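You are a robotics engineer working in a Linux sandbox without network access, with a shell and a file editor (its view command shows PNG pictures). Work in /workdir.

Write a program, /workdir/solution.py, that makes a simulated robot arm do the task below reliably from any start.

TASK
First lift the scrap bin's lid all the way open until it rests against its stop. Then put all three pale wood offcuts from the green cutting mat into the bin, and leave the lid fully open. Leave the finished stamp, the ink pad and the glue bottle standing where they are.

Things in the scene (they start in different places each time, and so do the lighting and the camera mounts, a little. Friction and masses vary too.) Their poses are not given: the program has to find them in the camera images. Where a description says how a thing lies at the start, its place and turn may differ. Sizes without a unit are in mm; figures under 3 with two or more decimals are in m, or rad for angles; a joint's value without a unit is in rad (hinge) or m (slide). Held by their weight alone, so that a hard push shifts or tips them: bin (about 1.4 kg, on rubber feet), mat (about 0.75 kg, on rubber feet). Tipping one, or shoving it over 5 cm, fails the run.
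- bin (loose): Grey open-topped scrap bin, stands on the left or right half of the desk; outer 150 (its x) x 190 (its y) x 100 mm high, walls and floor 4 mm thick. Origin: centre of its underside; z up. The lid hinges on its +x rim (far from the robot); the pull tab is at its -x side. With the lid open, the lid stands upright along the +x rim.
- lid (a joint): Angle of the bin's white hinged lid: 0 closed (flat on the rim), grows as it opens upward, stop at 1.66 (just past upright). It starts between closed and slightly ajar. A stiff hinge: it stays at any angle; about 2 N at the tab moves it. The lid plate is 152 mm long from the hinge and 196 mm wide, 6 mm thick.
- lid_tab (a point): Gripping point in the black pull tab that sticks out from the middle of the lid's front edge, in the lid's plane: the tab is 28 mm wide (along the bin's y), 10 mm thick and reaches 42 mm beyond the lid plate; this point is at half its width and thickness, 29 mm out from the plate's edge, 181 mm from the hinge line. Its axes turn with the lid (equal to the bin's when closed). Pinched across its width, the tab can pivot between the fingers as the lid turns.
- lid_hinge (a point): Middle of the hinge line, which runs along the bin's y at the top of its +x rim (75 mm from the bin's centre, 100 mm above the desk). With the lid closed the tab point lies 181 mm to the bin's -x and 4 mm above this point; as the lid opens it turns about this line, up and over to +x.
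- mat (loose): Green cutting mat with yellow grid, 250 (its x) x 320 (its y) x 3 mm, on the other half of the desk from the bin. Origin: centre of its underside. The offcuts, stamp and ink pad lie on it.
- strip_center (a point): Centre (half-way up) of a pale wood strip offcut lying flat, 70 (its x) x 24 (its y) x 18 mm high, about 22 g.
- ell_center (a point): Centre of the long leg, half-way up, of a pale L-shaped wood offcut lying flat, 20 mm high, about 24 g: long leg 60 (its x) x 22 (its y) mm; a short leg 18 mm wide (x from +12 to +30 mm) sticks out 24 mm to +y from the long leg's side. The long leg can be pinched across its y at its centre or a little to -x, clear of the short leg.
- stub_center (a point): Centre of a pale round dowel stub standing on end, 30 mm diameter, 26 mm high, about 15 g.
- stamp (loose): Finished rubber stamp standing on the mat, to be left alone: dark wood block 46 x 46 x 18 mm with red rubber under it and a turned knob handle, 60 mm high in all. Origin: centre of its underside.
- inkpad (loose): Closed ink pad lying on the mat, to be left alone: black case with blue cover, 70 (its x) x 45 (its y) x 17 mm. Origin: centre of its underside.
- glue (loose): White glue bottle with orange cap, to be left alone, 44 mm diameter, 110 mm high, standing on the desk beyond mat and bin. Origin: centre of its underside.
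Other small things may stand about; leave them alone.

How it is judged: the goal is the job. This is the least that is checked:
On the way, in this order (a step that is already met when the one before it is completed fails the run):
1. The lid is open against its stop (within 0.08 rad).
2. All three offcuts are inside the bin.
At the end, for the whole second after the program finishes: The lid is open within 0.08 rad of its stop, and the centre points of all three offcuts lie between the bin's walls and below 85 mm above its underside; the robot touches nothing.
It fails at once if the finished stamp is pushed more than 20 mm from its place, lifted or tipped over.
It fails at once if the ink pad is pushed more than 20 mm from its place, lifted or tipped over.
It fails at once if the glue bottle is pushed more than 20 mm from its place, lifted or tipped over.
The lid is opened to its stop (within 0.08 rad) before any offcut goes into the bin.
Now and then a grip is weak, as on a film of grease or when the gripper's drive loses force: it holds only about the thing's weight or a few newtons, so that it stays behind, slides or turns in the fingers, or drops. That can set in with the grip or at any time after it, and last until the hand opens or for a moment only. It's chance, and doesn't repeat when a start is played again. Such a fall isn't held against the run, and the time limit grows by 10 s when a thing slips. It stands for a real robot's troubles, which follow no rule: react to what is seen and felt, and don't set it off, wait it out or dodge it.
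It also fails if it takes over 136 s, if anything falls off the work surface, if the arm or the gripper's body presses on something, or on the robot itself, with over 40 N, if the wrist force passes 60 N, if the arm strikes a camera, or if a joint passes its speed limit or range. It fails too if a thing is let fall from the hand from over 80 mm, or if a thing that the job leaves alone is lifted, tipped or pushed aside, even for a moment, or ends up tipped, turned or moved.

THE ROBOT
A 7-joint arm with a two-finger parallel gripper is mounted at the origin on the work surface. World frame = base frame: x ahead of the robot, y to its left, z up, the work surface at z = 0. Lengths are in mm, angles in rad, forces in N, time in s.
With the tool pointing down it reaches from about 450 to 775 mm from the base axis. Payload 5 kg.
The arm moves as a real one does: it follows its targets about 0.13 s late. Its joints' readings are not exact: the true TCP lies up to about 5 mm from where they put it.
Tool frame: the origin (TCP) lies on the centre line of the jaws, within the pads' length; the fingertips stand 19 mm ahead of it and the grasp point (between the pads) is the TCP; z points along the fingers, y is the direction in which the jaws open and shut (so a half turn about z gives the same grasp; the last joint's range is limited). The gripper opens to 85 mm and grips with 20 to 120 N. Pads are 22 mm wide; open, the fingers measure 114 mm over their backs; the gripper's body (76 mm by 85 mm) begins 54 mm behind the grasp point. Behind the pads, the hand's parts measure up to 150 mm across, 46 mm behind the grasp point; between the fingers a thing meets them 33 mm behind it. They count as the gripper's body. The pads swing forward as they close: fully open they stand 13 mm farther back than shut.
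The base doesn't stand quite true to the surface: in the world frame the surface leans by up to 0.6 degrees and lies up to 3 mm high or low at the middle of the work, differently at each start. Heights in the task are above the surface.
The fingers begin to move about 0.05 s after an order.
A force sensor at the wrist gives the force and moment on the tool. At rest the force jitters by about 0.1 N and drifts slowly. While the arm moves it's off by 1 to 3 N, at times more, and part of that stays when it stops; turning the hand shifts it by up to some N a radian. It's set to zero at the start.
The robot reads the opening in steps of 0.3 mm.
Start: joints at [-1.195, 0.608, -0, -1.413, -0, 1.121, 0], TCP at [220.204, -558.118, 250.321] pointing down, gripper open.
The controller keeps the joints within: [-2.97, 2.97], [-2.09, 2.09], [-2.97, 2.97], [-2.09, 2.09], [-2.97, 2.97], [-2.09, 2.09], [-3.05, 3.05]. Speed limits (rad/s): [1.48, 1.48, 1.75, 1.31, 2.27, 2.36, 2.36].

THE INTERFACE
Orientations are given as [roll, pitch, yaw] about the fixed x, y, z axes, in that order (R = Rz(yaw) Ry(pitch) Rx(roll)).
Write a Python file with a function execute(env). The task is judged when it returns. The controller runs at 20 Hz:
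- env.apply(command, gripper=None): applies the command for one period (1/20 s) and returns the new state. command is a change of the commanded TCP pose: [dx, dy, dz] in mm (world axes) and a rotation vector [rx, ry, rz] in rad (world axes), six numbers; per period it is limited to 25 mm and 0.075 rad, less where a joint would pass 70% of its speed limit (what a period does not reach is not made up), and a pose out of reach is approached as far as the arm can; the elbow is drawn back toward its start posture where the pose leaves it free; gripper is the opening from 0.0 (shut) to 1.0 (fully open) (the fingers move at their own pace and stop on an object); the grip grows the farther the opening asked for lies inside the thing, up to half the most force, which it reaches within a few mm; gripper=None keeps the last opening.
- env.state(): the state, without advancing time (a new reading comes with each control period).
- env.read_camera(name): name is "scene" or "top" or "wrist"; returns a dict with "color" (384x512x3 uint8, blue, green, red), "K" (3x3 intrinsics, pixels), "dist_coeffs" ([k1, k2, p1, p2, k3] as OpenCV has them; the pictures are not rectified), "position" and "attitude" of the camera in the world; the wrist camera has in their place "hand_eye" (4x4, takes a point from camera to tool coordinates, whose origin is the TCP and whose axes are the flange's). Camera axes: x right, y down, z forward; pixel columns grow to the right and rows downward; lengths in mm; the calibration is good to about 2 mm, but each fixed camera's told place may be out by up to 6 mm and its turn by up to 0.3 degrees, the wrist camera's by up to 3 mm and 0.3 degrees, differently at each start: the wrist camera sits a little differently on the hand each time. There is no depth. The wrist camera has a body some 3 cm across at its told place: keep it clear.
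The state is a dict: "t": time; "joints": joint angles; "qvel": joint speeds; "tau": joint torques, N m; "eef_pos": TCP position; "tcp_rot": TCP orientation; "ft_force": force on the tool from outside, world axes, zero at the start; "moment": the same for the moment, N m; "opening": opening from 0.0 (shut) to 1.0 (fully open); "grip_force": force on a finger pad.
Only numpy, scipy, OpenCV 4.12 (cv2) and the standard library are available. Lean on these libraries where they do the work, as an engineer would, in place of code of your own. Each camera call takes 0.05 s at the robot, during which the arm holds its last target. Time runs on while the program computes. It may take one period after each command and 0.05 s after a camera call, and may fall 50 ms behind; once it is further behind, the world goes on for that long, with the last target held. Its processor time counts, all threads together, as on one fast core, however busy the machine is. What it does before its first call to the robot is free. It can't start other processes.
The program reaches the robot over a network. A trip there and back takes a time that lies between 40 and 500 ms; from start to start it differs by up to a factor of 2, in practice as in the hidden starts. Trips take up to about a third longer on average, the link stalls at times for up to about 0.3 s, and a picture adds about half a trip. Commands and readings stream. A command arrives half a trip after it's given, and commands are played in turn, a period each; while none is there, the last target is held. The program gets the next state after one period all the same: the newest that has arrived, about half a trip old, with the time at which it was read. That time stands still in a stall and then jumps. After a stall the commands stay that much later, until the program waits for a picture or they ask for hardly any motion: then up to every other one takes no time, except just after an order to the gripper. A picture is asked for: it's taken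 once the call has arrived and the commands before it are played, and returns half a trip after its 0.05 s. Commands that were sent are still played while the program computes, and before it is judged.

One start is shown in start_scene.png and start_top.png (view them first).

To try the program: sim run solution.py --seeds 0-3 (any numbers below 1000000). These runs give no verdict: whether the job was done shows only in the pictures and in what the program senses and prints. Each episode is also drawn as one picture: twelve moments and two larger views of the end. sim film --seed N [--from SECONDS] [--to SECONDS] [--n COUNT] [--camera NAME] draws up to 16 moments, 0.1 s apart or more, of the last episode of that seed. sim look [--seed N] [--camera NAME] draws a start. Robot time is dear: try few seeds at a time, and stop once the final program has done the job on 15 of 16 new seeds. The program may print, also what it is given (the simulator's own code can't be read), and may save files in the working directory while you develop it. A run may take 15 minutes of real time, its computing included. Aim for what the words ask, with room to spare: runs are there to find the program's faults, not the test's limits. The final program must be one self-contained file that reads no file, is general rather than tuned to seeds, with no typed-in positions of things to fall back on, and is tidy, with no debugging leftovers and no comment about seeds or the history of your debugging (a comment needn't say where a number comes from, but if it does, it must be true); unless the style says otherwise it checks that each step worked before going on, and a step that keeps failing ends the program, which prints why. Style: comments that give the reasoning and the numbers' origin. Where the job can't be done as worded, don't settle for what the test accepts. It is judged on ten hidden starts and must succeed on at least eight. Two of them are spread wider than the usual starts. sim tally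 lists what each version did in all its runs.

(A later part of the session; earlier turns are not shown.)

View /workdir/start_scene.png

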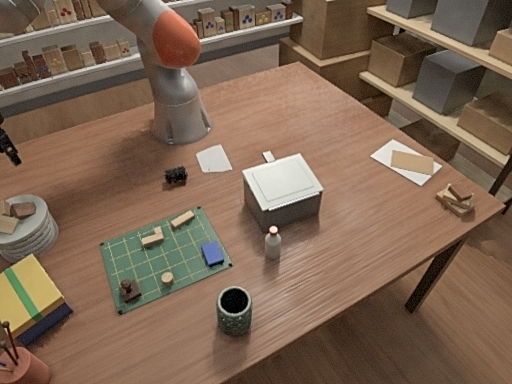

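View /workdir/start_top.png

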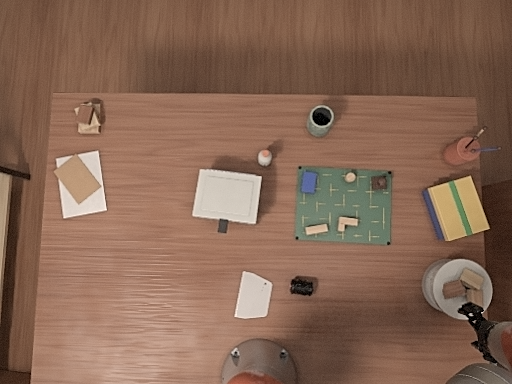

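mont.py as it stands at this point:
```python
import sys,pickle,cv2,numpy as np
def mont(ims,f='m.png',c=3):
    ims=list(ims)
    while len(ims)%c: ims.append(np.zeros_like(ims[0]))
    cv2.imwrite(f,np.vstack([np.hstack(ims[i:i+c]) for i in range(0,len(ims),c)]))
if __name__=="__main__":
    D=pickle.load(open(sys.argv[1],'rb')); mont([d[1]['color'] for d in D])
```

```bash
cd /workdir; cat > solution.py <<'E'
"""Open the scrap bin's lid and put the three wood offcuts into the bin.

The top camera only says roughly where bin and mat are. Everything the hand
touches is measured with the wrist camera, by fitting the outlines of the known
shapes: that camera rides on the arm, so most of the error in the joint
readings cancels. This matters because the arm is stiff (about 20 N/mm,
measured) and a force is reported too late to stop a collision.

Units are mm, rad, N and s; hues are in degrees. A hand pose is
[x, y, z, yaw, lean]: the tool points down, then leans about its jaw axis.
Sizes of things and of the hand are the task's unless a comment says otherwise.
"""
from collections import namedtuple
from itertools import product

import cv2
import numpy as np
from scipy.ndimage import map_coordinates
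from scipy.optimize import least_squares, linear_sum_assignment
from scipy.spatial.transform import Rotation

PERIOD = 0.05
FULL_OPEN = 85.0
TRIES = 5               # per step: one grip can fail by chance, hardly five in a row

LID_STOP = 1.66
LID_TOLERANCE = 0.03    # well inside the 0.08 allowed, well above the camera's noise
LID_OVERTRAVEL = 0.025  # 4.5 mm at the tab, for the give of pads and arm
TAB_RADIUS = 182.0      # the pads' corners (22 mm from the TCP) miss the plate by 8 mm

GRIP_HEIGHT = 25.0      # TCP above the floor: the fingertips stay 6 mm clear of it
CARRY_Z = 170.0         # a piece dangling 50 mm below the TCP clears the rim by 20 mm
SURVEY_Z = 345.0        # shows the whole mat, and clears the open lid's tab (294 mm)
WRIST_TURN = 2.92       # the last joint ends at 3.05


class Failure(Exception):
    """A step that cannot be done; the message says why."""


# ---------------------------------------------------------------- geometry

def rotation(roll=0.0, pitch=0.0, yaw=0.0):
    return Rotation.from_euler("xyz", [roll, pitch, yaw]).as_matrix()


def hand_rotation(pose):
    return rotation(np.pi, pose[4], pose[3])


def wrap(angle):
    return (angle + np.pi) % (2 * np.pi) - np.pi


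def to_world(frame, points):
    """Points given in an upright frame [x, y, z, yaw, ...], in the world."""
    return np.asarray(points, float) @ rotation(yaw=frame[3]).T + frame[:3]


def to_frame(frame, points):
    return (np.asarray(points, float) - frame[:3]) @ rotation(yaw=frame[3])


def pose_in(frame, point, yaw=None):
    """Upright hand pose at a point of a frame; by default turned like the frame."""
    return np.r_[to_world(frame, point), frame[3] if yaw is None else yaw, 0.0]


def at_height(pose, z):
    return np.r_[pose[:2], z, pose[3:]]


def grid(*axes):
    return np.array(list(product(*axes)), float)


def box(x0, x1, y0, y1, z0, z1):
    return grid((x0, x1), (y0, y1), (z0, z1))


def fill(corners, step=6.0):
    """Points throughout the bounding box of some corners."""
    spans = zip(corners.min(0), corners.max(0))
    return grid(*[np.linspace(a, b, int((b - a) / step) + 2) for a, b in spans])


MAT = box(-125, 125, -160, 160, 0, 3)
BIN = box(-75, 75, -95, 95, 0, 100)
HINGE = np.array([75.0, 0.0, 100.0])
PLATE = box(-152, 0, -98, 98, 1, 7)     # plate and tab: from the hinge, lid closed
TAB = box(-194, -152, -14, 14, -1, 9)


def on_lid(points, angle):
    """Points of the lid, in the bin's frame."""
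    return HINGE + np.asarray(points, float) @ rotation(pitch=angle).T


def bin_layers(fit):
    """Tab, plate and bin for [x, y, z, yaw, lid angle], front to back as seen from above."""
    return [[to_world(fit, part)] for part in (on_lid(TAB, fit[4]), on_lid(PLATE, fit[4]), BIN)]


# One way for an offcut to rest: its convex parts, and the places where it can be
# pinched as (x, y, turn of the hand, width), the best first.
Rest = namedtuple("Rest", "parts pinches")


def offcut_rests():
    """Each offcut's stable rests: first as at the start, then as it may land after a drop."""
    across = np.pi / 2

    def bar(width, height):
        return Rest([box(-35, 35, -width / 2, width / 2, 0, height)],
                    [(x, 0, 0, width) for x in (0, 10, -10, 20, -20)] + [(0, 0, across, 70)])

    def ell(side):
        # x = -6 is near the centre of mass yet keeps the pad 7 mm from the short leg.
        return Rest([box(-30, 30, -11, 11, 0, 20), box(12, 30, side * 11, side * 35, 0, 20)],
                    [(x, 0, 0, 22) for x in (-6, -13, -20)]
                    + [(0, 0, across, 60), (21, side * 28, across, 18)])

    dowel = np.array([(15 * np.cos(a), 15 * np.sin(a), z) for z in (0, 26)
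                      for a in np.arange(16) * np.pi / 8])
    return {
        "ell": [ell(1), ell(-1),
                Rest([box(-30, 30, -10, 10, 0, 22), box(12, 30, -10, 10, 22, 46)],
                     [(x, 0, 0, 20) for x in (5, -7, 17)]),
                Rest([box(-11, 11, -10, 10, 0, 60), box(11, 35, -10, 10, 0, 18)],
                     [(0, 0, 0, 20)])],
        "strip": [bar(24, 18), bar(18, 24),
                  Rest([box(-12, 12, -9, 9, 0, 70)], [(0, 0, 0, 18), (0, 0, across, 24)])],
        "stub": [Rest([dowel], [(0, 0, a, 30) for a in np.arange(12) * np.pi / 12]),
                 Rest([dowel[:, ::-1] + [-13, 0, 15]], [(0, 0, across, 26), (0, 0, 0, 30)])],
    }


RESTS = offcut_rests()


class Piece(namedtuple("Piece", "rest frame")):
    """An offcut as it lies."""

    def parts(self):
        return [to_world(self.frame, part) for part in self.rest.parts]

    def points(self):
        return to_world(self.frame, np.vstack([fill(part) for part in self.rest.parts]))

    def height(self):
        return max(part[:, 2].max() for part in self.rest.parts)


def clearance(pose, opening, points):
    """Least distance from the hand to the points; negative if one is inside it."""
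    half = opening / 2
    # Rows are (x from, x to, y from, y to, front z) in the tool frame. Each box runs
    # back without end, so it also covers the way in. Knuckles and wrist are estimates.
    boxes = np.array([(-12, 12, -half - 15, half + 15, 19),     # fingers
                      (-20, 20, -half - 32, half + 32, -18),    # knuckles
                      (-20, 20, -75, 75, -42),                  # linkage
                      (-38, 38, -43, 43, -54),                  # body
                      (38, 84, -39, 0, -105),                   # camera
                      (-52, 52, -52, 52, -140),                 # flange
                      (-70, 70, -70, 70, -200)])[:, :, None]    # wrist
    x, y, z = ((points - pose[:3]) @ hand_rotation(pose)).T
    gaps = [boxes[:, 0] - x, x - boxes[:, 1], boxes[:, 2] - y, y - boxes[:, 3], z - boxes[:, 4]]
    return np.max(gaps, axis=0).min(initial=np.inf)


# ------------------------------------------------------------------ vision

class View:
    """A picture with its camera model. A wrist picture needs the hand's pose too."""

    def __init__(self, shot, tcp=None, tool=None, mount_error=0.0):
        self.K = np.asarray(shot["K"], float)
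        self.dist = np.asarray(shot["dist_coeffs"], float)
        image = shot["color"].astype(np.float32)
        # Differences of logarithms are contrasts, whatever the exposure.
        self.blue, self.green, self.red = cv2.split(np.log(image + 8))
        self.hue, self.saturation, self.value = cv2.split(
            cv2.cvtColor(cv2.GaussianBlur(image, (0, 0), 0.9), cv2.COLOR_BGR2HSV))
        self.free = np.zeros(image.shape[:2], bool)
        self.free[3:-3, 3:-3] = True
        if tcp is None:
            self.R, self.origin = rotation(*shot["attitude"]), np.asarray(shot["position"], float)
        else:
            mount = np.asarray(shot["hand_eye"], float)
            self.R, self.origin = tool @ mount[:3, :3], tcp + tool @ (mount[:3, 3] + mount_error)
            # Where the open fingers show in the picture, plus 3 mm of mounting error.
            self.free[234:, :204] = self.free[234:, 412:] = self.free[312:] = False

    def project(self, points):
        ahead = (np.reshape(points, (-1, 3)) - self.origin) @ self.R
        ahead[:, 2] = np.maximum(ahead[:, 2], 10.0)
        pixels = cv2.projectPoints(ahead, np.zeros(3), np.zeros(3), self.K, self.dist)[0]
        return np.clip(pixels[:, 0], -4000, 4000)

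    def locate(self, pixels, z):
        """World points at height z that show at these pixels."""
        if len(pixels) == 0:
            return np.empty((0, 3))
        flat = cv2.undistortPoints(np.reshape(pixels, (-1, 1, 2)).astype(float), self.K, self.dist)
        rays = np.c_[flat[:, 0], np.ones(len(flat))] @ self.R.T
        return self.origin + rays * (z - self.origin[2]) / rays[:, 2:]

    def cover(self, parts, margin=0):
        """Mask of the pixels that convex parts cover, grown by a margin in pixels."""
        mask = paint([self.project(part) for part in parts], self.free.shape)
        return cv2.dilate(mask, np.ones((2 * margin + 1,) * 2, np.uint8)) > 0


def paint(outlines, shape):
    mask = np.zeros(shape, np.uint8)
    for pixels in outlines:
        cv2.fillConvexPoly(mask, cv2.convexHull(np.round(pixels).astype(np.int32)), 1)
    return mask


def pixels_of(mask):
    return np.argwhere(mask)[:, ::-1]


def blobs(mask, least_area, thinnest=5):
    """Connected patches, largest first, after lines such as the mat's grid are rubbed out."""
    kernel = cv2.getStructuringElement(cv2.MORPH_ELLIPSE, (thinnest, thinnest))
    opened = cv2.morphologyEx(mask.astype(np.uint8), cv2.MORPH_OPEN, kernel)
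    _, labels, stats, _ = cv2.connectedComponentsWithStats(opened)
    areas = stats[1:, cv2.CC_STAT_AREA]
    return [labels == i + 1 for i in np.argsort(-areas) if areas[i] >= least_area]


def find_rectangle(top, likeness, size, z):
    """Rough frame of the rectangle at height z that is most alike inside and least around."""
    cell = 4.0
    xs, ys = np.arange(250, 950, cell), np.arange(-640, 640, cell)  # what the arm can reach
    ground = np.stack(np.meshgrid(xs, ys, [z], indexing="ij"), -1)
    pixels = top.project(ground).reshape(len(xs), len(ys), 2).astype(np.float32)
    plan = cv2.remap(np.clip(likeness, 0, 1), pixels, None, cv2.INTER_LINEAR)
    n = int(np.hypot(*size) / 2 / cell) + 6
    offsets = np.stack(np.mgrid[-n:n + 1, -n:n + 1], -1) * cell
    found = []
    for yaw in np.radians(np.arange(-44, 45, 2)):
        outside = (abs(offsets @ rotation(yaw=yaw)[:2, :2]) - np.divide(size, 2)).max(-1)
        inner, ring = outside < 0, (outside > 0) & (outside < 20)
        kernel = (inner / inner.sum() - ring / ring.sum()).astype(np.float32)
        _, score, _, (j, i) = cv2.minMaxLoc(cv2.filter2D(plan, -1, kernel))
        found.append((score, xs[i], ys[j], yaw))
    score, x, y, yaw = max(found)
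    if score < 0.3:     # bin and mat score 0.7 to 0.95
        raise Failure(f"the top camera shows nothing of {size[0]} x {size[1]} mm")
    return np.array([x, y, 0.0, yaw])


def seek_edges(feature, pixels, normals, reach):
    """Where along each normal the feature falls most steeply, and by how much."""
    steps = np.arange(-reach - 1, reach + 1.1, 0.5)
    path = pixels[:, None] + steps[:, None] * normals[:, None]
    profile = map_coordinates(feature, [path[..., 1], path[..., 0]], order=1, mode="nearest")
    fall = profile[:, :-4] - profile[:, 4:]
    contrast = fall.max(1)
    near_peak = abs(np.arange(fall.shape[1]) - fall.argmax(1)[:, None]) <= 4
    weight = np.clip(fall - contrast[:, None] / 2, 0, None) * near_peak
    shift = weight @ steps[2:-2] / (weight.sum(1) + 1e-9)
    return pixels + shift[:, None] * normals, contrast


# Points on a model's outline: each as a mix of the model's corners, its outward normal
# in the picture, the edge found near it, that edge's contrast, and its layer.
Edges = namedtuple("Edges", "mix normal pixel contrast layer")


def corners_of(layers):
    return np.vstack([part for layer in layers for part in layer])


def outline_edges(view, layers, features, reach):
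    """Match the outline of layers of convex parts; a layer hides those after it.

    Each layer has a feature image that is higher inside it than outside."""
    corners = corners_of(layers)
    projected, unit = view.project(corners).astype(np.float32), np.eye(len(corners))
    hulls, first = [], 0
    for depth, layer in enumerate(layers):
        for part in layer:
            order = cv2.convexHull(projected[first:first + len(part)], returnPoints=False)
            hulls.append((depth, first + order.ravel()))
            first += len(part)
    found = []
    for depth, hull in hulls:
        after = np.roll(hull, -1)
        sides = projected[after] - projected[hull]
        lengths = np.hypot(*sides.T)
        ends = np.cumsum(lengths)
        along = np.arange(0.5, ends[-1], 4.0)
        side = np.searchsorted(ends, along)
        back = ((ends[side] - along) / lengths[side])[:, None]
        mix = unit[hull[side]] * back + unit[after[side]] * (1 - back)
        normal = sides[side][:, ::-1] * [1, -1] / lengths[side, None]
        pixel = view.project(mix @ corners)
        edge, contrast = seek_edges(features[depth], pixel, normal, reach)
        in_front = [projected[h] for d, h in hulls if d <= depth and h is not hull]
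        shown = view.free & (paint(in_front, view.free.shape) == 0)
        keep = map_coordinates(shown, (pixel + 2 * normal).T[::-1], order=0)
        contrast = np.where(keep, contrast, 0.0)
        found.append((mix, normal, edge, contrast, np.full(len(mix), depth)))
    return Edges(*map(np.concatenate, zip(*found)))


def fit_outline(views, model, features, guess, spread, reaches=(14, 6, 3)):
    """Parameters that lay the model's outline on the edges in the views.

    `spread` is how far each may be from the guess; it settles what the views leave
    open. Also returns the share of the edges that lie within 1.5 pixels."""
    guess, spread = np.asarray(guess, float), np.asarray(spread, float)
    params = guess
    for reach in reaches:
        matched = []
        for view in views:
            edges = outline_edges(view, model(params), features(view), reach)
            matched.append(Edges(*(field[edges.contrast > 0.1] for field in edges)))
        if min(len(edges.mix) for edges in matched) < 10:
            return guess, 0.0

        def misfit(p):
            corners = corners_of(model(p))
            return np.concatenate([((view.project(e.mix @ corners) - e.pixel) * e.normal).sum(1)
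                                   for view, e in zip(views, matched)] + [(p - guess) / spread])

        result = least_squares(misfit, params, loss="cauchy", f_scale=reach / 5,
                               x_scale="jac", max_nfev=15)
        params = result.x
    return params, np.mean(abs(result.fun) < 1.5)


def bin_features(view):
    """Against the brown desk the tab is dark, the plate white and the bin grey."""
    return [-view.red, view.blue, view.blue - view.red]


def lid_angle_seen(view, fit):
    """The lid angle at which tab and plate best meet edges in the picture."""
    def score(angle):
        edges = outline_edges(view, bin_layers(np.r_[fit[:4], angle])[:2], bin_features(view), 4)
        strength = np.clip(edges.contrast, 0, 0.5)
        return strength[edges.layer == 0].mean() + strength[edges.layer == 1].mean()
    return max(np.arange(0, LID_STOP + 0.05, 0.025), key=score)


def mount_error_seen(shot):
    """How far the wrist camera sits from its told place, from the open fingertips.

    The pads' edges show at |y| = 42.9 and x = 8.9, a little off their nominal size:
    calibrated against views half a turn apart and against touching the mat."""
    inner = grid(np.linspace(-7, 3, 6), (-42.9, 42.9), [6])
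    tips = grid([8.9], (-46.5, -45.5, -44.5, 44.5, 45.5, 46.5), [6])
    points = np.vstack([inner, tips])
    normals = np.vstack([np.outer(-np.sign(inner[:, 1]), (1, 0)), [(0, -1)] * len(tips)])
    view = View(shot, np.zeros(3), np.eye(3))
    error = np.zeros(3)
    for reach, used in ((14, slice(len(inner))), (12, slice(None)), (4, slice(None))):
        edge, _ = seek_edges(-view.red, view.project(points[used] - error), normals[used], reach)

        def misfit(e):
            gaps = ((view.project(points[used] - e) - edge) * normals[used]).sum(1)
            return np.r_[gaps, e / 3]

        error = least_squares(misfit, error, loss="soft_l1", f_scale=0.5).x
    # The mount is out by 3 mm and 0.3 degrees at most, so more than this is a misreading.
    return error if np.linalg.norm(error) < 6 else np.zeros(3)


def match_blob(view, blob, rests, floor_at):
    """(overlap, piece) for the rest and turn whose silhouette is most like the blob."""
    pixels = pixels_of(blob)
    low = pixels.min(0) - 40
    size = tuple(pixels.max(0) - low + 40)[::-1]
    patch = np.zeros(size, np.uint8)
    patch[tuple((pixels - low).T[::-1])] = 1
    centre = pixels.mean(0)
    floor = floor_at(view.locate(centre, 10.0)[0])
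    best = (0.0, None)
    for rank, rest in enumerate(rests):
        middle = floor + Piece(rest, None).height() / 2
        spot = view.locate(centre, middle)[0]
        for yaw in np.radians(np.arange(0, 360, 10)):
            piece = Piece(rest, np.r_[spot[:2], floor, yaw])
            outlines = [view.project(part) - low for part in piece.parts()]
            moments = cv2.moments(paint(outlines, size), True)
            shift = centre - low - np.divide([moments["m10"], moments["m01"]], moments["m00"])
            shape = paint([outline + shift for outline in outlines], size)
            # Rests that look alike: the likelier, listed earlier, wins a close call.
            overlap = (shape & patch).sum() / (shape | patch).sum() - 0.01 * rank
            if overlap > best[0]:
                piece.frame[:2] = view.locate(centre + shift, middle)[0, :2]
                best = (overlap, piece)
    return best


# ------------------------------------------------------------------ motion

def joint_angles(path):
    """Joints 1, 2, 4, 6 and 7 along a path with the tool down; used only for timing.

    Shoulder 360 mm up, links of 420 and 400 mm and 280 mm from wrist to TCP
    reproduce the task's start pose."""
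    reach, rise = np.hypot(path[:, 0], path[:, 1]), path[:, 2] + 280 - 360
    bearing = np.arctan2(path[:, 1], path[:, 0])
    elbow = np.arccos(np.clip((reach**2 + rise**2 - 420**2 - 400**2) / (2 * 420 * 400), -1, 1))
    shoulder = np.arctan2(reach, rise) - np.arctan2(400 * np.sin(elbow), 420 + 400 * np.cos(elbow))
    return np.c_[bearing, shoulder, elbow, shoulder + elbow, bearing - path[:, 3]]


def in_reach(pose):
    """Whether the wrist stays between a folded (412 mm) and a straight (820 mm) elbow."""
    wrist = pose[:3] - 280 * hand_rotation(pose)[:, 2]
    return 418 < np.linalg.norm(wrist - [0, 0, 360]) < 812


def dense_path(poses, per_leg):
    """Straight legs between poses, the yaw kept within the last joint's range."""
    legs = [np.linspace(a, b, per_leg, endpoint=False) for a, b in zip(poses, poses[1:])]
    path = np.vstack(legs + [poses[-1]])
    bearing = np.arctan2(path[:, 1], path[:, 0])
    path[:, 3] = np.clip(path[:, 3], bearing - WRIST_TURN, bearing + WRIST_TURN)
    return path


class Arm:
    """Streams poses to the robot. Commands play in order, so moves can be chained
    without waiting for the network; `state` is always somewhat behind them."""

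    # The controller drops what exceeds 70% of a joint's limit or 1.5 rad/s of turn.
    JOINT_SPEEDS = 0.6 * np.array([1.48, 1.48, 1.31, 2.36, 2.36])
    TURN_SPEEDS = np.array([1.35, 0.5])

    def __init__(self, env):
        self.env = env
        self.state = env.state()
        self.pose = np.r_[self.state["eef_pos"], self.state["tcp_rot"][2], 0.0]
        self.tool = rotation(*self.state["tcp_rot"])
        self.jaws = FULL_OPEN
        self.mount_error = np.zeros(3)

    @property
    def opening(self):
        return self.state["opening"] * FULL_OPEN

    def step(self, pose, jaws=None):
        tool = hand_rotation(pose)
        turn = Rotation.from_matrix(tool @ self.tool.T).as_rotvec()
        order = None
        if jaws is not None and jaws != self.jaws:
            self.jaws, order = jaws, float(np.clip(jaws / FULL_OPEN, 0, 1))
        self.state = self.env.apply(np.r_[pose[:3] - self.pose[:3], turn], order)
        self.pose, self.tool = np.array(pose, float), tool

    def hold(self, seconds, jaws=None):
        for _ in range(round(seconds / PERIOD)):
            self.step(self.pose, jaws)

    def move(self, poses, speed=350.0, jaws=None, abort=None):
        """Pass through the poses, at one speed or one per leg. False if `abort` cut it short."""
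        per_leg, ramp = 30, 7
        path = dense_path([self.pose, *poses], per_leg)
        change = abs(np.diff(path, axis=0))
        speeds = np.repeat(np.broadcast_to(speed, len(poses)), per_leg)
        durations = np.c_[np.linalg.norm(change[:, :3], axis=1) / speeds,
                          change[:, 3:] / self.TURN_SPEEDS,
                          abs(np.diff(joint_angles(path), axis=0)) / self.JOINT_SPEEDS].max(1)
        times = np.r_[0, np.cumsum(durations + 1e-9)]
        ticks = np.arange(2 - ramp, times[-1] / PERIOD + ramp) * PERIOD
        # A running mean gives the speed ramps and rounds the corners, by under 2 cm.
        smooth = [np.convolve(np.interp(ticks, times, axis), np.ones(ramp) / ramp, "valid")
                  for axis in path.T]
        for pose in np.transpose(smooth):
            self.step(pose, jaws)
            if abort and abort():
                return False
        return True

    def look(self):
        """A wrist picture from a standstill with open fingers. The hand must be free:
        its pose is taken as the commanded one, which makes up for dropped motion."""
        for _ in range(TRIES):
            self.hold(0.4, FULL_OPEN)
            shot = self.env.read_camera("wrist")
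            self.state = self.env.state()
            if np.abs(self.state["qvel"]).max() < 0.03 and self.opening > FULL_OPEN - 3:
                self.tool = rotation(*self.state["tcp_rot"])
                self.pose[:3] = self.state["eef_pos"]
                self.pose[3] += wrap(self.state["tcp_rot"][2] - self.pose[3])
                return View(shot, self.pose[:3], self.tool, self.mount_error)
        raise Failure("the arm does not come to rest with open fingers")

    def pinch(self):
        """Close on a thing and ease off to a light grip. False unless it is held firmly."""
        opened, seen = self.jaws, []
        self.hold(0.15)
        for _ in range(round(3.0 / PERIOD)):
            self.step(self.pose, 0.0)
            seen.append((self.state["t"], self.opening))
            earlier = [width for t, width in seen if t <= self.state["t"] - 0.2]
            if earlier and earlier[-1] < opened - 5 and abs(earlier[-1] - self.opening) < 0.4:
                break
        if self.opening < 10 or not self.gripping():
            return False
        # The grip changes by 24 N per mm asked for (measured); this leaves about 22 N.
        # So the tab pivots easily, and a piece gives way before the wrist is overloaded.
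        self.hold(0.15, self.opening + 0.4)
        return True

    def gripping(self):
        return self.state["grip_force"] > 6.0

    def bump_guard(self):
        """A test for contact from now on; the sensor is out by 3 N or more in motion."""
        start = np.array(self.state["ft_force"])
        return lambda: np.linalg.norm(self.state["ft_force"] - start) > 14.0


# ----------------------------------------------------------------- the job

Grasp = namedtuple("Grasp", "pose opening")


class Job:
    def __init__(self, env):
        self.env = env
        self.arm = Arm(env)
        self.bin = None         # [x, y, z, yaw, lid angle]
        self.mat = None         # [x, y, z, yaw]
        self.wood_hue = None    # the hue that parts the offcuts from desk and stamp
        self.clutter = None     # points on everything that is to be left alone
        self.pieces = {}        # offcuts outside the bin whose place is known
        self.pile = 4.0         # the most that floor and pieces in the bin can stack up to
        self.binned = np.empty((0, 2))  # where wood shows in the bin, in its frame

    def run(self):
        self.survey()
        self.open_lid()
        # The L goes first, into the empty bin: it is the one that can swing low in the hand.
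        waiting = [(name, 1) for name in RESTS]
        while waiting:
            name, attempt = waiting.pop(0)
            if self.bin_offcut(name):
                self.report(f"{name} is in the bin")
            elif attempt == TRIES:
                raise Failure(f"the {name} is not in the bin after {TRIES} tries")
            else:
                # The others may be what hides it or blocks the hand: then they go first.
                waiting.insert(len(waiting) if attempt > 1 else 0, (name, attempt + 1))
        self.travel(pose_in(self.bin, (95, 0, 375), self.drop_yaw()))
        self.measure_lid()
        self.open_lid()

    def report(self, text):
        print(f"{self.arm.state['t']:5.1f} s: {text}")

    # ---- what is where

    def survey(self):
        arm = self.arm
        arm.mount_error = mount_error_seen(self.env.read_camera("wrist"))
        top = View(self.env.read_camera("top"))
        # Blue/red is about 0.55 on the desk and 0.9 on the lid; green/red 0.7 on the
        # desk and over 1.2 on the mat (measured, as are the hues below).
        white = np.minimum((np.exp(top.blue - top.red) - 0.7) / 0.13, (top.value - 90) / 50)
        self.bin = np.r_[find_rectangle(top, white, (152, 196), 115.0), 0.1]
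        self.mat = find_rectangle(top, (np.exp(top.green - top.red) - 0.95) / 0.15, (250, 320), 3.0)

        # 20 mm to the side puts the camera, not the TCP, over the middle.
        arm.move([at_height(arm.pose, SURVEY_Z), pose_in(self.mat, (0, -20, SURVEY_Z))])
        view = arm.look()
        self.mat, share = fit_outline([view], lambda p: [[to_world(p, MAT)]],
                                      lambda v: [v.green - v.red], self.mat, (15, 15, 8, 0.1),
                                      (22, 8, 3))
        if share < 0.6 or abs(self.mat[2]) > 15:
            raise Failure("the mat's outline does not fit the wrist picture")
        self.read_mat(view)
        self.clutter = np.vstack([self.clutter, self.desk_clutter(top)])

        arm.move([pose_in(self.bin, (-20, -20, SURVEY_Z - 15))])
        views = [arm.look()]
        self.fit_bin(views, (20, 20, 8, 0.1, 0.2), (24, 10, 5, 3))
        arm.move([self.tab_lookout(self.bin[4])])
        self.fit_bin(views + [arm.look()], (3, 3, 3, 0.02, 0.03), (8, 3))
        self.report(f"bin at {self.bin[:3].round()}, lid at {self.bin[4]:.2f} rad, "
                    f"mat at {self.mat[:3].round()}")

    def fit_bin(self, views, spread, reaches):
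        self.bin, share = fit_outline(views, bin_layers, bin_features, self.bin, spread, reaches)
        if share < 0.45:
            raise Failure("the outline of bin and lid does not fit the wrist picture")

    def read_mat(self, view):
        """Learn the wood's hue, and find offcuts, stamp and ink pad on the mat."""
        mat = [to_world(self.mat, MAT)]
        on_mat = view.cover(mat) & view.free
        warm = (view.hue < 52) & (view.saturation > 0.2)
        pale = blobs(warm & on_mat & (view.value > 1.25 * np.median(view.value[on_mat])), 100)
        if not pale:
            raise Failure("no pale wood shows on the mat")
        # Offcuts are near 32 degrees, the desk 20 to 27 with the light, the stamp near 19.
        wood = np.median(view.hue[np.any(pale, axis=0)])
        desk = np.median(view.hue[view.cover(mat, 25) & ~on_mat & view.free & warm])
        self.wood_hue = min((wood + desk) / 2, wood - 2.5)

        patches = [b for b in blobs(self.wood(view), 150) if on_mat[b].mean() > 0.5]
        if len(patches) < len(RESTS):
            raise Failure(f"only {len(patches)} offcuts show on the mat")
        matches = [[match_blob(view, patch, rests[:1], self.floor_at) for patch in patches]
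                   for rests in RESTS.values()]
        _, chosen = linear_sum_assignment([[m[0] for m in row] for row in matches], maximize=True)
        self.pieces = {name: row[i][1] for name, row, i in zip(RESTS, matches, chosen)}

        # Seen from above, a thing's silhouette on the mat contains its footprint.
        stamp = (view.hue < self.wood_hue) | (view.hue > 330)
        ink_pad = (view.hue > 190) & (view.hue < 280)
        points = []
        for name, mask, height in (("stamp", stamp, 60), ("ink pad", ink_pad, 17)):
            patches = blobs(mask & on_mat, 300)
            if not patches:
                raise Failure(f"the {name} does not show on the mat")
            footprint = view.locate(pixels_of(patches[0])[::7], self.mat[2] + 3)
            points += [footprint + (0, 0, height), footprint + (0, 0, height / 2)]
        self.clutter = np.vstack(points)

    def desk_clutter(self, top):
        """Points on whatever else stands on the desk, all taken as tall as the glue bottle."""
        near = top.cover([box(250, 900, -600, 600, 0, 0)])
        known = top.cover([to_world(self.mat, MAT), corners_of(bin_layers(self.bin))], 5)
        unlike = ((abs(top.hue - np.median(top.hue[near])) > 6) | (top.saturation < 0.2)
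                  | (top.value < 0.3 * np.median(top.value[near])))
        patches = blobs(unlike & near & ~known, 20, 3)
        footprint = top.locate(pixels_of(np.any(patches, axis=0))[::2] if patches else [], 0.0)
        return np.vstack([footprint + (0, 0, height) for height in (20, 65, 110)])

    def wood(self, view):
        return (view.hue > self.wood_hue) & (view.hue < 52) & (view.saturation > 0.2) & view.free

    def floor_at(self, point):
        on_mat = np.all(abs(to_frame(self.mat, point)[:2]) < (125 + 20, 160 + 20))
        return self.mat[2] + 3 * on_mat

    def spot(self, name):
        """Look for an offcut outside the bin from where the hand is; True if it shows."""
        view = self.arm.look()
        wood = self.wood(view) & ~view.cover([part for part, in bin_layers(self.bin)], 2)
        expected = self.pieces.pop(name, None)
        # Other pieces are rubbed out if they have not moved, in case they touch this one.
        for other in self.pieces.values():
            shape = view.cover(other.parts()) & view.free
            if shape.any() and wood[shape].mean() > 0.7:
                wood &= ~view.cover(other.parts(), 3)
        matches = []
        for patch in blobs(wood, 200)[:4]:
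            overlap, piece = match_blob(view, patch, RESTS[name], self.floor_at)
            # Wood that stood there from the start is not an offcut.
            if overlap > 0.6 and np.hypot(*(self.clutter[:, :2] - piece.frame[:2]).T).min() > 5:
                stray = np.hypot(*(piece.frame - expected.frame)[:2]) if expected else 0.0
                matches.append((overlap - stray / 500, piece))
        if not matches:
            return False
        rest, frame = max(matches, key=lambda match: match[0])[1]
        soft = cv2.GaussianBlur(wood.astype(np.float32), (0, 0), 0.8)
        (x, y, yaw), _ = fit_outline(
            [view], lambda p: [Piece(rest, np.insert(p, 2, frame[2])).parts()], lambda v: [soft],
            np.delete(frame, 2), (4, 4, 0.1), (6, 3))
        self.pieces[name] = Piece(rest, np.array([x, y, frame[2], yaw]))
        return True

    def search(self, name, near):
        """Look for a lost offcut from on high: around `near` first, then all over."""
        middle = (self.mat[:2] + self.bin[:2]) / 2
        around = [middle + offset for offset in grid((-110, 110), (-250, 250))[[0, 1, 3, 2]]]
        for place in [near[:2], self.mat[:2], *around]:
            bearing = np.arctan2(place[1], place[0])
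            radius = np.clip(np.hypot(*place), 420, 720)
            # Any turn of the hand will do, so the wrist keeps the one it has.
            turn = self.arm.pose[3] - np.arctan2(self.arm.pose[1], self.arm.pose[0])
            self.travel(pose_in(np.r_[0, 0, 0, bearing], (radius, 0, SURVEY_Z), bearing + turn))
            if self.spot(name):
                return True
        return False

    # ---- the lid

    def tab_pose(self, angle, radius=TAB_RADIUS):
        return pose_in(self.bin, on_lid((-radius, 0, 4), angle))

    def tab_lookout(self, angle):
        """Above the tab and a little before it, where the camera sees tab, plate and bin."""
        return pose_in(self.bin, on_lid((-TAB_RADIUS, 0, 4), angle) + (-25 * np.sin(angle), 0, 75))

    def measure_lid(self):
        view = self.arm.look()
        self.bin[4] = lid_angle_seen(view, self.bin)
        self.fit_bin([view], (1, 2, 0.3, 0.01, 0.05), (8, 5, 3))
        self.report(f"lid at {self.bin[4]:.3f} rad")

    def open_lid(self):
        arm, attempts = self.arm, 0
        while self.bin[4] < LID_STOP - LID_TOLERANCE:
            if attempts == TRIES:
                raise Failure(f"the lid is at {self.bin[4]:.2f} rad after {TRIES} tries")
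            attempts += 1
            tab, reached = self.tab_pose(self.bin[4]), self.bin[4]
            # 56 mm leaves 14 mm on each side of the tab.
            arm.move([at_height(tab, arm.pose[2])], jaws=56.0)
            if arm.move([tab], 130.0, abort=arm.bump_guard()) and arm.pinch():
                reached = self.swing_lid()
            else:
                self.report("no firm hold on the tab")
            arm.hold(0.4, 56.0)
            lookout = self.tab_lookout(reached)
            clear = max(arm.pose[2] + 55, lookout[2])
            arm.move([at_height(arm.pose, clear), at_height(lookout, clear)], jaws=FULL_OPEN)
            self.measure_lid()

    def swing_lid(self):
        """Lead the tab round the hinge to the stop; returns about how far the lid came.

        The hand keeps pointing down while the tab pivots between the pads. The stop is
        hard to feel, as the bin starts to rock at about 1 N more than the swing takes.
        So the swing ends by geometry, slowly, and the camera checks the result."""
        arm = self.arm
        start, end = self.bin[4], LID_STOP + LID_OVERTRAVEL
        angle, radius, rate = start, TAB_RADIUS, 0.0
        unloaded, resting = np.array(arm.state["ft_force"]), 0.0
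        while resting < 0.3:
            rate = min(rate + 0.6 * PERIOD, 0.42, 0.04 + 1.6 * (end - angle))
            angle = min(angle + rate * PERIOD, end)
            resting += PERIOD * (angle == end)
            arm.step(self.tab_pose(angle, radius))
            x, _, z = to_frame(self.bin, arm.state["eef_pos"]) - HINGE
            reached = np.arctan2(z, -x)
            lid_axes = rotation(pitch=reached, yaw=self.bin[3])
            inward, _, onward = (arm.state["ft_force"] - unloaded) @ lid_axes
            # Yield along the lid, gently enough to stay stable with a second of delay.
            radius -= 0.15 * PERIOD * (inward - np.clip(inward, -2, 2))
            if not arm.gripping():
                self.report("the tab slipped")
                break
            if onward < -11 or abs(inward) > 25:    # the swing takes 3 to 6 N (measured)
                self.report("the lid resists")
                break
        return reached

    # ---- the offcuts

    def lid_points(self):
        lid = np.vstack([fill(PLATE, 12), fill(TAB, 12)])
        return to_world(self.bin, on_lid(lid, self.bin[4]))

    def drop_yaw(self):
        """Jaws along the bin's long side and the camera away from the lid."""
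        bearing = np.arctan2(self.bin[1], self.bin[0])
        return bearing + np.clip(wrap(self.bin[3] + np.pi - bearing), -WRIST_TURN, WRIST_TURN)

    def route(self, goal):
        """Poses that lead up, across and down to the goal without brushing the open lid."""
        here, lid = self.arm.pose, self.lid_points()
        start = at_height(here, max(here[2], self.bin[2] + CARRY_Z))
        ends = to_frame(self.bin, [start[:3], goal[:3]])
        # 215 mm to the side of the bin, the hand can turn any way beside the lid.
        side = np.sign(max(ends[:, 1], key=abs))
        lane = [pose_in(self.bin, (x, side * max(side * y, 215), z), pose[3])
                for (x, y, z), pose in zip(ends, (start, goal))]
        # Where an end is close to the lid, the way need not be clearer than that end.
        needed = min(20, *(clearance(pose, FULL_OPEN, lid) - 3 for pose in (start, goal)))
        for way in ([start, goal], [start, lane[1], goal], [start, lane[0], goal],
                    [start, *lane, goal]):
            if all(clearance(pose, FULL_OPEN, lid) > needed for pose in dense_path(way, 14)):
                return way
        over = max(start[2], goal[2], self.bin[2] + SURVEY_Z + 20)
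        return [at_height(start, over), at_height(goal, over), goal]

    def travel(self, goal, jaws=FULL_OPEN):
        self.arm.move(self.route(goal), jaws=jaws)

    def choose_grasp(self, name):
        """The pinch that keeps the hand clearest of everything else, or None."""
        piece = self.pieces[name]
        walls = fill(BIN, 10)
        walls = walls[(abs(walls[:, :2]) > (74, 94)).any(1)]
        points = np.vstack([self.clutter, to_world(self.bin, walls), self.lid_points()]
                           + [p.points() for n, p in self.pieces.items() if n != name])
        points = points[np.hypot(*(points[:, :2] - piece.frame[:2]).T) < 200]
        # A tall piece must stay 11 mm short of the palm, 33 mm behind the TCP.
        height = max(GRIP_HEIGHT, piece.height() - 22)
        round_piece = piece.rest is RESTS["stub"][0]
        best, best_score = None, -np.inf
        # The hand leans only if it must, to get at a piece that fell close to the bin.
        for leans in ([0.0], [-0.3, 0.3, -0.55, 0.55]):
            for (rank, (x, y, turn, width)), lean, half_turns, slack in product(
                    enumerate(piece.rest.pinches), leans, range(-4, 3), (24, 14)):
                pose = pose_in(piece.frame, (x, y, height), piece.frame[3] + turn + half_turns * np.pi)
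                pose[4] = lean
                if abs(pose[3] - np.arctan2(pose[1], pose[0])) > WRIST_TURN or not in_reach(pose):
                    continue
                opening = min(width + slack, FULL_OPEN)
                room = clearance(pose, opening, points)
                # Scored in mm of room: beyond 14 mm, a good pinch and a short turn count more.
                turning = abs(pose[3] - self.arm.pose[3]) + abs(pose[3] - self.drop_yaw())
                score = (min(room, 14) - (0 if round_piece else 1.2 * rank) - 0.6 * turning
                         - 0.5 * (24 - slack) - 4 * abs(lean))
                if room > 3 and score > best_score:
                    best, best_score = Grasp(pose, opening), score
            if best:
                return best
        return None

    def above(self, pose):
        return np.r_[pose[:2], self.bin[2] + CARRY_Z, pose[3], 0.0]

    def aim(self, name):
        """Hover over the offcut and measure it from close by; returns the grasp or None."""
        if name not in self.pieces and not self.search(name, self.arm.pose):
            self.report(f"{name} is nowhere to be seen")
            return None
        grasp = self.choose_grasp(name)
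        if grasp:
            self.travel(self.above(grasp.pose))
            if not self.spot(name):
                self.report(f"{name} is not where it was")
                return None
            grasp = self.choose_grasp(name)
        if not grasp:
            self.report(f"no room for the hand at the {name}")
        return grasp

    def bin_offcut(self, name):
        """One try at moving an offcut into the bin; True once it is seen there."""
        arm = self.arm
        grasp = self.aim(name)
        if not grasp:
            return False
        pose, opening = grasp
        hover = at_height(pose, self.bin[2] + CARRY_Z)
        way = self.route(hover) + [at_height(pose, pose[2] + 35), pose]
        arrived = arm.move(way, [300.0] * (len(way) - 1) + [80.0], opening, arm.bump_guard())
        if not (arrived and arm.pinch()):
            self.report(f"no firm hold on the {name}")
            arm.hold(0.3, opening)
            arm.move([hover])
            return False

        # Let go 25 mm above the highest the pile can be, as a piece may have slid down in
        # the fingers, but never so high that it falls more than about 50 mm. The TCP keeps
        # the wrist clear of the lid, and the short stub goes in front of the long pieces.
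        piece = self.pieces[name]
        inside = pose_in(self.bin, (-36 if name == "stub" else -8, 0,
                                    min(self.pile + 25, 55) + pose[2] - piece.frame[2]),
                         self.drop_yaw())
        last_held = pose[:3]

        def lost():
            nonlocal last_held
            if arm.opening > 12:
                last_held = np.array(arm.state["eef_pos"])
            # A slack grip: squeeze. Either it holds again, or the fingers meet and tell.
            if not arm.gripping() and arm.jaws > 0:
                arm.step(arm.pose, 0.0)
            return arm.opening < 10

        carried = arm.move(self.route(self.above(inside)), 300.0, abort=lost)
        if carried:
            bumped = arm.bump_guard()
            arm.move([at_height(inside, inside[2] + 25), inside], (200.0, 70.0),
                     abort=lambda: lost() or bumped())
            arm.hold(0.15)
        if arm.opening < 10:
            self.report(f"{name} slipped")
        arm.hold(0.35, opening)
        arm.move([at_height(arm.pose, hover[2])])

        if np.hypot(*(last_held - self.bin[:3])[:2]) < 190:
            if self.bin_gained():
                # A piece that fell in may stand on end.
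                self.pile += piece.height() if carried else 50
                del self.pieces[name]
                return True
        if last_held[2] > pose[2] + 40:
            del self.pieces[name]
            if not self.search(name, last_held) and self.bin_gained():
                self.pile += 50
                return True
        return False

    def bin_gained(self):
        """Look into the bin; True if wood shows where there was none the last time."""
        self.travel(pose_in(self.bin, (-8, 0, CARRY_Z), self.drop_yaw()))
        view = self.arm.look()
        mouth = view.cover([to_world(self.bin, box(-68, 68, -88, 88, 100, 100))])
        patches = blobs(self.wood(view) & mouth, 100)
        seen = np.any(patches, axis=0) if patches else np.zeros_like(mouth)
        # The stub, the smallest, covers about 1400 pixels; it overhangs the others by a fifth.
        gained = self.binned is None and seen.any() or seen.sum() > self.wood_in_bin + 150
        self.wood_in_bin = seen.sum()
        return gained


def execute(env):
    job = Job(env)
    try:
        job.run()
        job.report("done: the lid is open and all three offcuts are in the bin")
    except Failure as failure:
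        job.report(f"stopped: {failure}")
E
python3 - <<'E'
s=open('/workdir/solution.py').read()
s=s.replace("""        self.binned = np.empty((0, 2))  # where wood shows in the bin, in its frame
""","""        self.binned = False     # where wood showed at the last look into the bin
""")
s=s.replace("""        gained = self.binned is None and seen.any() or seen.sum() > self.wood_in_bin + 150
        self.wood_in_bin = seen.sum()
        return gained
""","""        fresh = blobs(seen & ~np.asarray(self.binned), 50, 3)
        self.binned = seen
        return sum(patch.sum() for patch in fresh) > 150
""")
open('/workdir/solution.py','w').write(s)
E
cat > t6.py <<'E'
import solution as S, pickle, glob, numpy as np, cv2, time
from solution import *
from mont import mont
np.set_printoptions(precision=3,suppress=True,linewidth=150)
def draw(img,v,parts,col=(0,255,0)):
    for P in parts: cv2.polylines(img,[(cv2.convexHull(v.project(P).astype(np.float32))*16).astype(np.int32)],True,col,1,cv2.LINE_AA,4)
    return img
ims=[]
for f in sorted(glob.glob('data/[ab]_*')):
    D=pickle.load(open(f,'rb')); B='b_' in f
    if B: D=D[0]
    t=time.time(); e=mount_error_seen(D[2][1]); print(f,e)
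    V=lambda k: View(D[k][1],D[k][2]['eef_pos'],rotation(*D[k][2]['tcp_rot']),e)
    J=Job.__new__(Job); top=View(D[0][1])
    white = np.minimum((np.exp(top.blue - top.red) - 0.7) / 0.13, (top.value - 90) / 50)
    J.bin = np.r_[find_rectangle(top, white, (152, 196), 115.0), 0.1]
    J.mat = find_rectangle(top, (np.exp(top.green - top.red) - 0.95) / 0.15, (250, 320), 3.0); print(' t',time.time()-t)
    k=10 if B else 3; v=V(k)
    J.mat,sh=fit_outline([v], lambda p: [[to_world(p, MAT)]],lambda v: [v.green - v.red], J.mat, (15, 15, 8, 0.1),(22, 8, 3))
    J.read_mat(v); print(' mat',J.mat,sh,J.wood_hue,time.time()-t)
    im=D[k][1]['color'].copy()
    for p in J.pieces.values(): draw(im,v,p.parts())
    for q in v.project(J.clutter)[::3]: cv2.circle(im,tuple(q.astype(int)),0,(0,0,255))
    if not B:
        ims.append(im); im=D[0][1]['color'].copy(); c=J.desk_clutter(top); c[:,2]=0
        for q in top.project(c): cv2.circle(im,tuple(q.astype(int)),0,(0,0,255))
        ims.append(im)
    a,b=(3,4) if B else (7,9)
    for vs,sp,re in (([V(a)],(20, 20, 8, 0.1, 0.2), (24, 10, 5, 3)),([V(a),V(b)],(3, 3, 3, 0.02, 0.03), (8, 3))):
        J.bin,sh=fit_outline(vs,bin_layers,bin_features,J.bin,sp,re); print(' bin',J.bin,sh,time.time()-t)
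    if B:
        v=V(7); J.bin[4]=lid_angle_seen(v,J.bin); print(' ',J.bin[4],time.time()-t)
        J.bin,sh=fit_outline([v],bin_layers,bin_features,J.bin,(1, 2, 0.3, 0.01, 0.05), (8, 5, 3)); print(' open',J.bin,sh,time.time()-t)
        ims.append(draw(D[7][1]['color'].copy(),v,[p for p, in bin_layers(J.bin)]))
        ims.append(draw(D[8][1]['color'].copy(),V(8),[p for p, in bin_layers(J.bin)]))
mont(ims,c=4)
E
OMP_NUM_THREADS=1 python3 t6.py
```

View /workdir/m.png

```text
data/a_552_228.pkl [ 2.075  0.945 -0.444]
 t 2.240137815475464
 mat [ 566.632 -128.809    0.868   -0.177] 0.9783549783549783 28.524303 2.524820566177368
 bin [542.788 226.239   2.484  -0.202   0.184] 0.9574468085106383 2.706719160079956
 bin [542.9   226.446   3.181  -0.202   0.182] 0.9314159292035398 2.8046443462371826
data/a_584_-100.pkl [0.892 3.355 0.176]
 t 1.6868503093719482
 mat [590.114 305.977   3.886  -0.033] 0.979757085020243 26.736067 1.9357054233551025
 bin [ 588.278 -107.415    0.385    0.229    0.184] 1.0 2.141439437866211
 bin [ 588.864 -107.295    0.112    0.229    0.191] 0.8964757709251101 2.243729829788208
data/a_584_136.pkl [1.368 0.492 0.258]
 t 1.6445059776306152
 mat [ 592.554 -204.506    4.885    0.095] 0.9873417721518988 25.551332 1.9300425052642822
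 bin [579.642 137.13    5.462  -0.236   0.081] 0.8914728682170543 2.1378369331359863
 bin [579.977 136.978   4.914  -0.235   0.09 ] 0.8879310344827587 2.242086410522461
data/b_552_228.pkl [ 2.075  0.945 -0.444]
 t 1.695669412612915
 mat [ 566.692 -128.387    0.076   -0.179] 0.981651376146789 28.440952 1.9410204887390137
 bin [542.919 226.129   2.237  -0.202   0.185] 0.9615384615384616 2.070075750350952
 bin [542.878 226.286   2.836  -0.202   0.181] 0.9468085106382979 2.154616594314575
  1.6500000000000001 2.4210822582244873
 open [545.824 227.179   2.947  -0.194   1.628] 0.8385093167701864 2.5389134883880615
data/b_584_-100.pkl [0.892 3.355 0.176]
 t 1.591848611831665
 mat [590.176 306.041   3.807  -0.033] 0.9841269841269841 26.792923 1.839782476425171
 bin [ 588.506 -107.65     0.705    0.228    0.184] 0.9920948616600791 2.0136570930480957
 bin [ 588.999 -107.594    0.697    0.228    0.189] 0.9134020618556701 2.1129510402679443
  1.625 2.3870038986206055
 open [ 590.026 -103.553    3.638    0.218    1.624] 0.8964401294498382 2.480290174484253
data/b_624_-160.pkl [-0.505  1.293  0.82 ]
 t 2.100334405899048
 mat [615.43  216.734   1.963  -0.133] 0.9854368932038835 28.044262 2.451525926589966
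 bin [ 623.973 -153.792    0.605    0.044    0.043] 0.9718875502008032 2.6639997959136963
 bin [ 624.371 -153.918   -0.036    0.044    0.048] 0.9330453563714903 2.794900417327881
  1.625 3.1306655406951904
 open [ 624.595 -152.14    -0.163    0.043    1.635] 0.90625 3.28757381439209
```

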